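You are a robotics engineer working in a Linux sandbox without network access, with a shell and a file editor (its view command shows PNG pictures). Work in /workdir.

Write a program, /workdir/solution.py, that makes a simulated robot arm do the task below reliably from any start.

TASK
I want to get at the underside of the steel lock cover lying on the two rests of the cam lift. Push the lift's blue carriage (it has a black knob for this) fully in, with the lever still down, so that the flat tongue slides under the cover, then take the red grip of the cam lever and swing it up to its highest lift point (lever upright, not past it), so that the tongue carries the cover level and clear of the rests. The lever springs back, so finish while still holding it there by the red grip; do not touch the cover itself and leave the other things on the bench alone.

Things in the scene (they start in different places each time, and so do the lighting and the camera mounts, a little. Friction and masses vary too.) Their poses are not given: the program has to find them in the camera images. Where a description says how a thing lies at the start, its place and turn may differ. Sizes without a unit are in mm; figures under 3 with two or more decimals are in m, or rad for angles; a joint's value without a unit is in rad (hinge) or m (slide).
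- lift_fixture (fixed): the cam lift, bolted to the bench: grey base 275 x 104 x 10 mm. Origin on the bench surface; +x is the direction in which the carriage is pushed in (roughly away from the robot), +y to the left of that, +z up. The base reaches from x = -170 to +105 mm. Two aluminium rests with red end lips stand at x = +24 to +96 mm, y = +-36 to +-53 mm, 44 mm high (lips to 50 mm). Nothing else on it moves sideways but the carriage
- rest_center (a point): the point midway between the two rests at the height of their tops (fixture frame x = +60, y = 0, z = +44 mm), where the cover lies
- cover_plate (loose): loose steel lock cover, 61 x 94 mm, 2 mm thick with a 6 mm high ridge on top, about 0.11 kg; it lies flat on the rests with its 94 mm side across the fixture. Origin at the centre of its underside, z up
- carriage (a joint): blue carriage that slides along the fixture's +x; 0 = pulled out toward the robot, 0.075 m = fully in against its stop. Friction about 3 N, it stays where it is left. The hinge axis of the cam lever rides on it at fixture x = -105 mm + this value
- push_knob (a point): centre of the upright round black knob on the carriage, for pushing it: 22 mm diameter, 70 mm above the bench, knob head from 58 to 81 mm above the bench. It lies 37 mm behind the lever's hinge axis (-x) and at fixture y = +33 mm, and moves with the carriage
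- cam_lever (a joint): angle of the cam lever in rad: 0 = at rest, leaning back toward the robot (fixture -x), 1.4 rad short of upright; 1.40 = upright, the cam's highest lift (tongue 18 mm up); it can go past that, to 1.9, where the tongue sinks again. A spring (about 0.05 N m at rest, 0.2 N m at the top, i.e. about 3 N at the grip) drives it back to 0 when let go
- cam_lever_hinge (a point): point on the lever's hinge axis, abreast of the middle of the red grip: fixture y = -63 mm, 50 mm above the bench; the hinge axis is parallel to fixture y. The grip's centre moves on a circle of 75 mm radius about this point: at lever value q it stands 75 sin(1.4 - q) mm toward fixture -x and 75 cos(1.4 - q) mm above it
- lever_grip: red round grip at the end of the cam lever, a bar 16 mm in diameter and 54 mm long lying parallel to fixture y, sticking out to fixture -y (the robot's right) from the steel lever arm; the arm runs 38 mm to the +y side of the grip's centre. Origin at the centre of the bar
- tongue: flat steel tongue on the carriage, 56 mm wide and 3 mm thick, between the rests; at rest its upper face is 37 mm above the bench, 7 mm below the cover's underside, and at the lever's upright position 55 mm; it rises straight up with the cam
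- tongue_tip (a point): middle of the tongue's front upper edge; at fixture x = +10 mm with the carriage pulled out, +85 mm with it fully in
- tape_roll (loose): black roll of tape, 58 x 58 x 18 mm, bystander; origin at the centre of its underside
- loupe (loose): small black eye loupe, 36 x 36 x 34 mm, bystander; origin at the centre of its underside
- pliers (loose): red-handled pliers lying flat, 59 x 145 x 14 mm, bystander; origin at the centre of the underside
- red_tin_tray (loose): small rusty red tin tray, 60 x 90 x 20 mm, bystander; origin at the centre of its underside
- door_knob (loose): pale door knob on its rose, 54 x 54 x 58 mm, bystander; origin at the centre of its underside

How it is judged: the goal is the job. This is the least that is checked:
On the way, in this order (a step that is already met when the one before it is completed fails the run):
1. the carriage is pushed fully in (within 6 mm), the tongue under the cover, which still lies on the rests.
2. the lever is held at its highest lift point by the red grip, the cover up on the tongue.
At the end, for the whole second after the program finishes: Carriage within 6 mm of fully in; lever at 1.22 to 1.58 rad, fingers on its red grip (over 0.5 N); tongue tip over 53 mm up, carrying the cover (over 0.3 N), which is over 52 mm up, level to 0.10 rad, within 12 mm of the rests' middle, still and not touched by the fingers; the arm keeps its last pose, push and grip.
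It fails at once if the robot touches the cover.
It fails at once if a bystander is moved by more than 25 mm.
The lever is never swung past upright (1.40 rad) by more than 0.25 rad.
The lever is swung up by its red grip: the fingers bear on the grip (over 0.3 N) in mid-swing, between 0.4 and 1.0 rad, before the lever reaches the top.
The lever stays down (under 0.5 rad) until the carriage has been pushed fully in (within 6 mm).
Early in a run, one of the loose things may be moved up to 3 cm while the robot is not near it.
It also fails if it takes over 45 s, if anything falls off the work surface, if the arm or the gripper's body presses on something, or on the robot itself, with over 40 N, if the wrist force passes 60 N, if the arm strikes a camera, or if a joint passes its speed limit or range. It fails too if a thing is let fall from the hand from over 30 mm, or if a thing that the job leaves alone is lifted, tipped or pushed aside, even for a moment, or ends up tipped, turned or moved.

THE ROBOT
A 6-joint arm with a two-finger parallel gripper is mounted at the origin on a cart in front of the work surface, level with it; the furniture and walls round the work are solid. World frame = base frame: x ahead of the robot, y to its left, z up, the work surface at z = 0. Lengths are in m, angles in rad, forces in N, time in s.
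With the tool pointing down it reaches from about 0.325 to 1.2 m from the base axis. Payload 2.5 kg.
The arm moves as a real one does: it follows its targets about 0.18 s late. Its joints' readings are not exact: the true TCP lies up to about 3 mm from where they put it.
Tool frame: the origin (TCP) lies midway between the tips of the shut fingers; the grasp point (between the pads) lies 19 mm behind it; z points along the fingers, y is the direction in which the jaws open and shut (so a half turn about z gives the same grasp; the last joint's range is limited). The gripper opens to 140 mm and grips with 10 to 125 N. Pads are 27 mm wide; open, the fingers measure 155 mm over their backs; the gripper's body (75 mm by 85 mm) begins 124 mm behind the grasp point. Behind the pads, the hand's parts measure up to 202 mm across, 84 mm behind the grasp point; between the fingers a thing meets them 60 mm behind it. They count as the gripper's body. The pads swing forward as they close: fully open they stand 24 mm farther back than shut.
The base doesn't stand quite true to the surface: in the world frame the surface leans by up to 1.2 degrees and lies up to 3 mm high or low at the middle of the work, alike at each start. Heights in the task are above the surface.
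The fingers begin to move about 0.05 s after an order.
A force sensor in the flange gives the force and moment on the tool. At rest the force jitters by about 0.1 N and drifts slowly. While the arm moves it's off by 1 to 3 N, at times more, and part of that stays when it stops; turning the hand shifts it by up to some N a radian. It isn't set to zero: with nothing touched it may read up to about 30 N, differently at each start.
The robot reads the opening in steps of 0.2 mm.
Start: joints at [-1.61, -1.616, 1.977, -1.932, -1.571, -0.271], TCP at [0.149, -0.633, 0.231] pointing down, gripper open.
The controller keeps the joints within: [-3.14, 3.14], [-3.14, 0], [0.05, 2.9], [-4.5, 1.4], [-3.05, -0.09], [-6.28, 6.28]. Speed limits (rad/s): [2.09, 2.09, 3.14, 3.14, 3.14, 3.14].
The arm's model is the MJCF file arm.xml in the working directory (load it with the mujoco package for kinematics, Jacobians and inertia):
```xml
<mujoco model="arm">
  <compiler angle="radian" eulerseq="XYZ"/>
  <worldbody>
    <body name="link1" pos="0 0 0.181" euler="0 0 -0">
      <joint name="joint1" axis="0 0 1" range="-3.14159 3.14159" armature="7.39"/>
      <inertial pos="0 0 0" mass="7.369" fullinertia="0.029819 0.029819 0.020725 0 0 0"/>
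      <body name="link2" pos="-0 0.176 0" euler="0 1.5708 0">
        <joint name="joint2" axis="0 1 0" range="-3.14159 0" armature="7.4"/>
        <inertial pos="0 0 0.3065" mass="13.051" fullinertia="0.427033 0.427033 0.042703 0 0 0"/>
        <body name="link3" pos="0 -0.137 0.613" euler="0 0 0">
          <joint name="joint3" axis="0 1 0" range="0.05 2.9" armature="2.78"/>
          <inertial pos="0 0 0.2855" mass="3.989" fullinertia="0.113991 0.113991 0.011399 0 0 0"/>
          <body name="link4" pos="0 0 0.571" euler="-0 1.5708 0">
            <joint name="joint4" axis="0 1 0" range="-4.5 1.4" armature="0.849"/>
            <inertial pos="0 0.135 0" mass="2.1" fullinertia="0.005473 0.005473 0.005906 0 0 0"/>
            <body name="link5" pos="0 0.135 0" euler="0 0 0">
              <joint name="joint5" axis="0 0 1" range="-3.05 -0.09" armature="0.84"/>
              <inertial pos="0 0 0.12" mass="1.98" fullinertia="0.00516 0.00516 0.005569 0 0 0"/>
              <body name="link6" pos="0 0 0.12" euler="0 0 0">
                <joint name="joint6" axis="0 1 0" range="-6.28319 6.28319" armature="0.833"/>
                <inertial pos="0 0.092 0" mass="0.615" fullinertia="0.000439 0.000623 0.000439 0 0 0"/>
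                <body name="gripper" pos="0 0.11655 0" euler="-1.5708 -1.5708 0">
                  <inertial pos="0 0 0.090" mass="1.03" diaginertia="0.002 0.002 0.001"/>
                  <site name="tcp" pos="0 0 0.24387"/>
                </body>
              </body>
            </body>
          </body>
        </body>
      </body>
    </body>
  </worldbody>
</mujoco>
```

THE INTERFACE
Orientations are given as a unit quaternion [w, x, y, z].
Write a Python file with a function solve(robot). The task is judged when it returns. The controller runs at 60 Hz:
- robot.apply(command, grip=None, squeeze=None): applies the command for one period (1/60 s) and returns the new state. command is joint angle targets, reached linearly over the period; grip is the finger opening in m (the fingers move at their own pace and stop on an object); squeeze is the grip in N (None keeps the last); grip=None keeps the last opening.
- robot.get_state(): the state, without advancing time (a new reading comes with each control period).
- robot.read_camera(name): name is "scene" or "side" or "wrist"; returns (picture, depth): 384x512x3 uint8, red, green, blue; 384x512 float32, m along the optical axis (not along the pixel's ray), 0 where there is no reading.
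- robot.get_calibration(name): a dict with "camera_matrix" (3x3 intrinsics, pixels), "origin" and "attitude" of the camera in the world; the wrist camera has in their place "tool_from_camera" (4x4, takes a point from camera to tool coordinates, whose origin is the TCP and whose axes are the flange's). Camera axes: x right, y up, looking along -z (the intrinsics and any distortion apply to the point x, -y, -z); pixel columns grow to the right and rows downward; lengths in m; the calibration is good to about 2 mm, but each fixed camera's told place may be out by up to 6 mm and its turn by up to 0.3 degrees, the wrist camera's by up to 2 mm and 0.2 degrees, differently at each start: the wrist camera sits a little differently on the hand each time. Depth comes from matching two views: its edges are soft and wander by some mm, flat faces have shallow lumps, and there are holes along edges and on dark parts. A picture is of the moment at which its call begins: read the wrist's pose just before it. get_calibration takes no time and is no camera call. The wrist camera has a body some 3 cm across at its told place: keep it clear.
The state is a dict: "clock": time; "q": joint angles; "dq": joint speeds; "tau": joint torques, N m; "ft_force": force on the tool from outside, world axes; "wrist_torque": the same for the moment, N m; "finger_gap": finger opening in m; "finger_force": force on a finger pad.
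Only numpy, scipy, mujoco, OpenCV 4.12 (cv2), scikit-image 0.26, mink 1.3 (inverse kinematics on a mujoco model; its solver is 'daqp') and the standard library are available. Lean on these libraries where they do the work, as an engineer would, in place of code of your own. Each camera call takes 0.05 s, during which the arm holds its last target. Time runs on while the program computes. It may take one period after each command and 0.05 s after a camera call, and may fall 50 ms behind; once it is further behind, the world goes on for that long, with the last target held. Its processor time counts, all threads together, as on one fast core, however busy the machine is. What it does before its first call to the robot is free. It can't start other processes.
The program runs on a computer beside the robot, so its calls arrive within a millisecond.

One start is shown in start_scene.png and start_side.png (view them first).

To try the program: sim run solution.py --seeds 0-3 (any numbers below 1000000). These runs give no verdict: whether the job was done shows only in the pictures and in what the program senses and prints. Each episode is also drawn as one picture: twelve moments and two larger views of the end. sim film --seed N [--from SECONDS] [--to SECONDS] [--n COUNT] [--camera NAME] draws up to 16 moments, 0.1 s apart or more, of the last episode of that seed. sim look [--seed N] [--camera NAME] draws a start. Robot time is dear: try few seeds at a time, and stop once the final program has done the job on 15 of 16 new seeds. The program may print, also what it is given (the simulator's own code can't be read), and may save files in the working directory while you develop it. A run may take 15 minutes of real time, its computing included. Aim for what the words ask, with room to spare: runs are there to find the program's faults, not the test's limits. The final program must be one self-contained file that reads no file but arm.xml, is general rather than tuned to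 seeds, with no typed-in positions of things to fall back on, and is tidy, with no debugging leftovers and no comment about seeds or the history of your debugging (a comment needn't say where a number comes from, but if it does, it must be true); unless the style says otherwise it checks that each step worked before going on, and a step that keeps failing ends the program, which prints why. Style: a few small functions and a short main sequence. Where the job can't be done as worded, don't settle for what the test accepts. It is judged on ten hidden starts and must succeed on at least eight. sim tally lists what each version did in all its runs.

View /workdir/start_scene.png

View /workdir/start_side.png

```bash
cd /workdir; ls -la; cat arm.xml | head -5; sim --help; nproc; python -V
```

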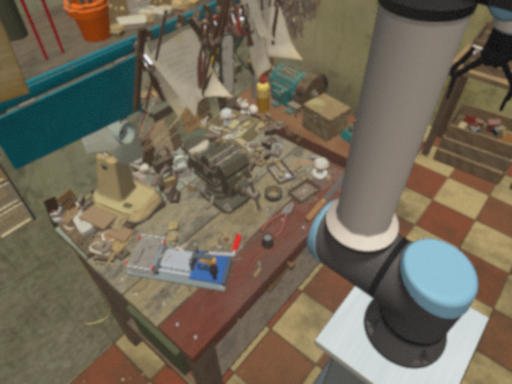

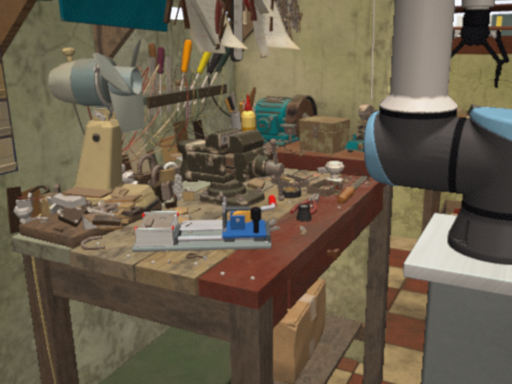

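```text
total 600
drwxr-xr-x  3 agent agent   4096 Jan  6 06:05 .
drwxr-xr-x 23 root  root    4096 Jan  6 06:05 ..
-rw-r--r--  1 agent agent   1916 Jan  1  1970 arm.xml
drwxr-xr-x  2 agent agent   4096 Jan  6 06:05 pics
-rw-r--r--  1 agent agent 303058 Jan  1  1970 start_scene.png
-rw-r--r--  1 agent agent 291146 Jan  1  1970 start_side.png
<mujoco model="arm">
  <compiler angle="radian" eulerseq="XYZ"/>
  <worldbody>
    <body name="link1" pos="0 0 0.181" euler="0 0 -0">
      <joint name="joint1" axis="0 0 1" range="-3.14159 3.14159" armature="7.39"/>
usage: sim [-h] {run,look,film,tally} ...

positional arguments:
  {run,look,film,tally}

options:
  -h, --help            show this help message and exit
4
Python 3.13.15
```

```bash
cd /workdir; sim run --help; sim look --help; sim film --help; ls pics
cat > cap.py <<'E'
import numpy as np, pickle, time, os
def solve(robot):
    d={}
    s=robot.get_state(); print(s)
    for n in ['scene','side','wrist']:
        d[n]=(robot.read_camera(n),robot.get_calibration(n)); print(n,d[n][1])
    i=0
    while os.path.exists(f'cap{i}.pk'): i+=1
    pickle.dump(d,open(f'cap{i}.pk','wb'))
E
sim run cap.py --seeds 0-3; ls . pics
```

```text
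usage: sim run [-h] [--seeds SEEDS] [--film] program

positional arguments:
  program

options:
  -h, --help     show this help message and exit
  --seeds SEEDS
  --film
usage: sim look [-h] [--seed SEED] [--camera CAMERA]

options:
  -h, --help       show this help message and exit
  --seed SEED
  --camera CAMERA
usage: sim film [-h] [--seed SEED] [--from START] [--to STOP] [--n N]
                [--camera CAMERA]

options:
  -h, --help       show this help message and exit
  --seed SEED
  --from START
  --to STOP
  --n N
  --camera CAMERA
seed 0: ran (1.45 s)
  peaks (forces smoothed over 0.04 s; joint_speed as a share of its limit): {'wrist_N': 0.02, 'joint_speed': 0.0}
  printed:
    {'clock': 0.0, 'q': array([-1.61000879, -1.61630462,  1.97741648, -1.93189656, -1.5707999 ,
           -0.27102261]), 'dq': array([ 0.00077135, -0.0001688 , -0.00051939, -0.00059782, -0.00047485,
            0.00010095]), 'tau': array([ 7.04548098e-01, -4.01617334e+01, -4.47038322e+01, -4.29391672e+00,
            3.39660423e-02,  8.97262918e-03]), 'ft_force': array([  4.80360703,   9.19126365, -15.39273351]), 'wrist_torque': array([ 0.32298914, -0.01645077,  0.0920808 ]), 'finger_force': 0.0, 'finger_gap': 0.13992}
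    scene {'camera_matrix': array([[384.25184231,   0.        , 254.87095633],
           [  0.        , 384.25184231, 197.99462348],
           [  0.        ,   0.        ,   1.        ]]), 'origin': array([0.01254895, 0.53297067, 0.90447725]), 'attitude': array([-0.31280317, -0.12204104,  0.33492972,  0.88038756])}
    side {'camera_matrix': array([[540.3919164 ,   0.        , 266.70936299],
           [  0.        , 540.3919164 , 187.67484348],
           [  0.        ,   0.        ,   1.        ]]), 'origin': array([-0.05949365,  1.11817622,  0.41992117]), 'attitude': array([-0.17812885, -0.13605253,  0.59136154,  0.77462982])}
    wrist {'camera_matrix': array([[327.27489855,   0.        , 256.53137454],
           [  0.        , 327.27489855, 186.87362218],
           [  0.        ,   0.        ,   1.        ]]), 'tool_from_camera': array([[ 1.26203785e-03,  9.73143358e-01,  2.30196464e-01,
             7.82603650e-02],
           [ 9.99999186e-01, -1.18496010e-03, -4.73077528e-04,
            -1.31710568e-02],
           [-1.87598630e-04,  2.30196874e-01, -9.73144061e-01,
            -2.25247856e-01],
           [ 0.00000000e+00,  0.00000000e+00,  0.00000000e+00,
             1.00000000e+00]])}
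seed 1: ran (1.45 s)
  peaks (forces smoothed over 0.04 s; joint_speed as a share of its limit): {'wrist_N': 0.02, 'joint_speed': 0.0}
  printed:
    {'clock': 0.0, 'q': array([-1.60999827, -1.61629498,  1.97740181, -1.93190703, -1.57079693,
           -0.27099478]), 'dq': array([ 0.00022023,  0.0002197 , -0.00040184, -0.00029929,  0.00105876,
            0.00079634]), 'tau': array([ 7.09395347e-01, -4.01910447e+01, -4.46927691e+01, -4.29059719e+00,
            5.86665436e-02,  2.08470631e-02]), 'ft_force': array([ 1.35732974, -8.79172413, -3.9700184 ]), 'wrist_torque': array([ 0.03245232, -0.00356184,  0.03484566]), 'finger_force': 0.0, 'finger_gap': 0.13992}
    scene {'camera_matrix': array([[384.25184231,   0.        , 254.87095633],
           [  0.        , 384.25184231, 197.99462348],
           [  0.        ,   0.        ,   1.        ]]), 'origin': array([0.02876127, 0.55135656, 0.90687535]), 'attitude': array([-0.33867281, -0.12563804,  0.33435334,  0.87047324])}
    side {'camera_matrix': array([[540.3919164 ,   0.        , 266.70936299],
           [  0.        , 540.3919164 , 187.67484348],
           [  0.        ,   0.        ,   1.        ]]), 'origin': array([-0.0415363 ,  1.12317744,  0.44283261]), 'attitude': array([-0.1749149 , -0.1260777 ,  0.58454651,  0.78218576])}
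    wrist {'camera_matrix': array([[327.27489855,   0.        , 256.53137454],
           [  0.        , 327.27489855, 186.87362218],
           [  0.        ,   0.        ,   1.        ]]), 'tool_from_camera': array([[ 1.26203785e-03,  9.73143358e-01,  2.30196464e-01,
             7.82600509e-02],
           [ 9.99999186e-01, -1.18496010e-03, -4.73077528e-04,
            -1.31683303e-02],
           [-1.87598630e-04,  2.30196874e-01, -9.73144061e-01,
            -2.25249882e-01],
           [ 0.00000000e+00,  0.00000000e+00,  0.00000000e+00,
             1.00000000e+00]])}
seed 2: ran (1.45 s)
  peaks (forces smoothed over 0.04 s; joint_speed as a share of its limit): {'wrist_N': 0.02, 'joint_speed': 0.0}
  printed:
    {'clock': 0.0, 'q': array([-1.60998411, -1.61629462,  1.97740857, -1.93189754, -1.57080837,
           -0.27098634]), 'dq': array([ 1.20840121e-04, -2.77889473e-04,  7.85529725e-04,  2.14240472e-05,
            6.72592961e-04, -4.85069769e-04]), 'tau': array([ 7.04628398e-01, -4.02107480e+01, -4.47047058e+01, -4.29436233e+00,
            3.59942848e-02, -1.60697969e-02]), 'ft_force': array([ -0.35952224,  -3.3260021 , -13.21745845]), 'wrist_torque': array([ 0.05347322, -0.20201995,  0.05091051]), 'finger_force': 0.0, 'finger_gap': 0.13992}
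    scene {'camera_matrix': array([[384.25184231,   0.        , 254.87095633],
           [  0.        , 384.25184231, 197.99462348],
           [  0.        ,   0.        ,   1.        ]]), 'origin': array([0.00802436, 0.5326743 , 0.91314428]), 'attitude': array([-0.33425804, -0.12085988,  0.3343865 ,  0.87284026])}
    side {'camera_matrix': array([[540.3919164 ,   0.        , 266.70936299],
           [  0.        , 540.3919164 , 187.67484348],
           [  0.        ,   0.        ,   1.        ]]), 'origin': array([-0.03653779,  1.11812272,  0.43783983]), 'attitude': array([-0.17805779, -0.14085282,  0.58608525,  0.77779173])}
    wrist {'camera_matrix': array([[327.27489855,   0.        , 256.53137454],
           [  0.        , 327.27489855, 186.87362218],
           [  0.        ,   0.        ,   1.        ]]), 'tool_from_camera': array([[ 1.26203785e-03,  9.73143358e-01,  2.30196464e-01,
             7.82591832e-02],
           [ 9.99999186e-01, -1.18496010e-03, -4.73077528e-04,
            -1.31685768e-02],
           [-1.87598630e-04,  2.30196874e-01, -9.73144061e-01,
            -2.25250580e-01],
           [ 0.00000000e+00,  0.00000000e+00,  0.00000000e+00,
             1.00000000e+00]])}
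seed 3: ran (1.45 s)
  peaks (forces smoothed over 0.04 s; joint_speed as a share of its limit): {'wrist_N': 0.02, 'joint_speed': 0.0}
  printed:
    {'clock': 0.0, 'q': array([-1.60999431, -1.61629651,  1.97739807, -1.93189874, -1.57078277,
           -0.27100032]), 'dq': array([-1.04091855e-05,  4.77409982e-04,  3.65940933e-04,  1.80069699e-04,
            3.22406581e-05, -2.97912561e-04]), 'tau': array([ 6.85919990e-01, -4.02438517e+01, -4.47097415e+01, -4.26928488e+00,
            4.65422517e-02, -3.17393461e-03]), 'ft_force': array([4.34727333, 0.01058819, 0.4608037 ]), 'wrist_torque': array([-0.01196439, -0.05417033,  0.04248821]), 'finger_force': 0.0, 'finger_gap': 0.13992}
    scene {'camera_matrix': array([[384.25184231,   0.        , 254.87095633],
           [  0.        , 384.25184231, 197.99462348],
           [  0.        ,   0.        ,   1.        ]]), 'origin': array([0.0176454 , 0.54435218, 0.91724747]), 'attitude': array([-0.34693648, -0.11796069,  0.33547983,  0.86785577])}
    side {'camera_matrix': array([[540.3919164 ,   0.        , 266.70936299],
           [  0.        , 540.3919164 , 187.67484348],
           [  0.        ,   0.        ,   1.        ]]), 'origin': array([-0.05963585,  1.11566469,  0.43491266]), 'attitude': array([-0.20293919, -0.12645093,  0.58701436,  0.77345975])}
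    wrist {'camera_matrix': array([[327.27489855,   0.        , 256.53137454],
           [  0.        , 327.27489855, 186.87362218],
           [  0.        ,   0.        ,   1.        ]]), 'tool_from_camera': array([[ 1.26203785e-03,  9.73143358e-01,  2.30196464e-01,
             7.82592069e-02],
           [ 9.99999186e-01, -1.18496010e-03, -4.73077528e-04,
            -1.31705780e-02],
           [-1.87598630e-04,  2.30196874e-01, -9.73144061e-01,
            -2.25249297e-01],
           [ 0.00000000e+00,  0.00000000e+00,  0.00000000e+00,
             1.00000000e+00]])}
4 run
.:
arm.xml
cap.py
cap0.pk
cap1.pk
cap2.pk
cap3.pk
pics
start_scene.png
start_side.png

pics:
```

```bash
cd /workdir; cat > v.py <<'E'
import pickle,numpy as np,cv2
from scipy.spatial.transform import Rotation as R
def cloud(dep,K,Rm,o):
    v,u=np.indices(dep.shape)
    p=np.stack([(u-K[0,2])/K[0,0]*dep,-(v-K[1,2])/K[1,1]*dep,-dep],-1)
    return p@Rm.T+o
if __name__=='__main__':
  rows=[];tops=[]
  for i in range(4):
    d=pickle.load(open(f'cap{i}.pk','rb'));r=[]
    for n in ['scene','side']:
        (im,dep),c=d[n]
        r.append(im[...,::-1])
        P=cloud(dep,c['camera_matrix'],R.from_quat(c['attitude'],scalar_first=True).as_matrix(),c['origin'])
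        h=cv2.cvtColor(im,cv2.COLOR_RGB2HSV)
        m=(h[...,0]>100)&(h[...,0]<120)&(h[...,1]>130)&(dep>0)&(abs(P[...,2]-.03)<.06)
        print(i,n,m.sum(),np.median(P[m],0))
        if n=='scene':
            z=cv2.applyColorMap(np.uint8(np.clip((P[...,2]+.02)/.3,0,1)*255),cv2.COLORMAP_TURBO); z[dep==0]=0; r.append(z)
    rows.append(np.hstack(r))
  cv2.imwrite('a.png',np.vstack(rows))
E
python v.py
```

View /workdir/a.png

```text
0 scene 440 [0.4565887  0.12607283 0.03446165]
0 side 539 [0.47233103 0.11907687 0.03277665]
1 scene 397 [0.43571388 0.26845327 0.03320956]
1 side 734 [0.45763916 0.27564428 0.02060971]
2 scene 503 [0.41357923 0.26730352 0.02910731]
2 side 763 [0.43839164 0.26947184 0.02764232]
3 scene 451 [0.46702809 0.14152091 0.02293216]
3 side 526 [0.46812098 0.14018088 0.02988357]
```

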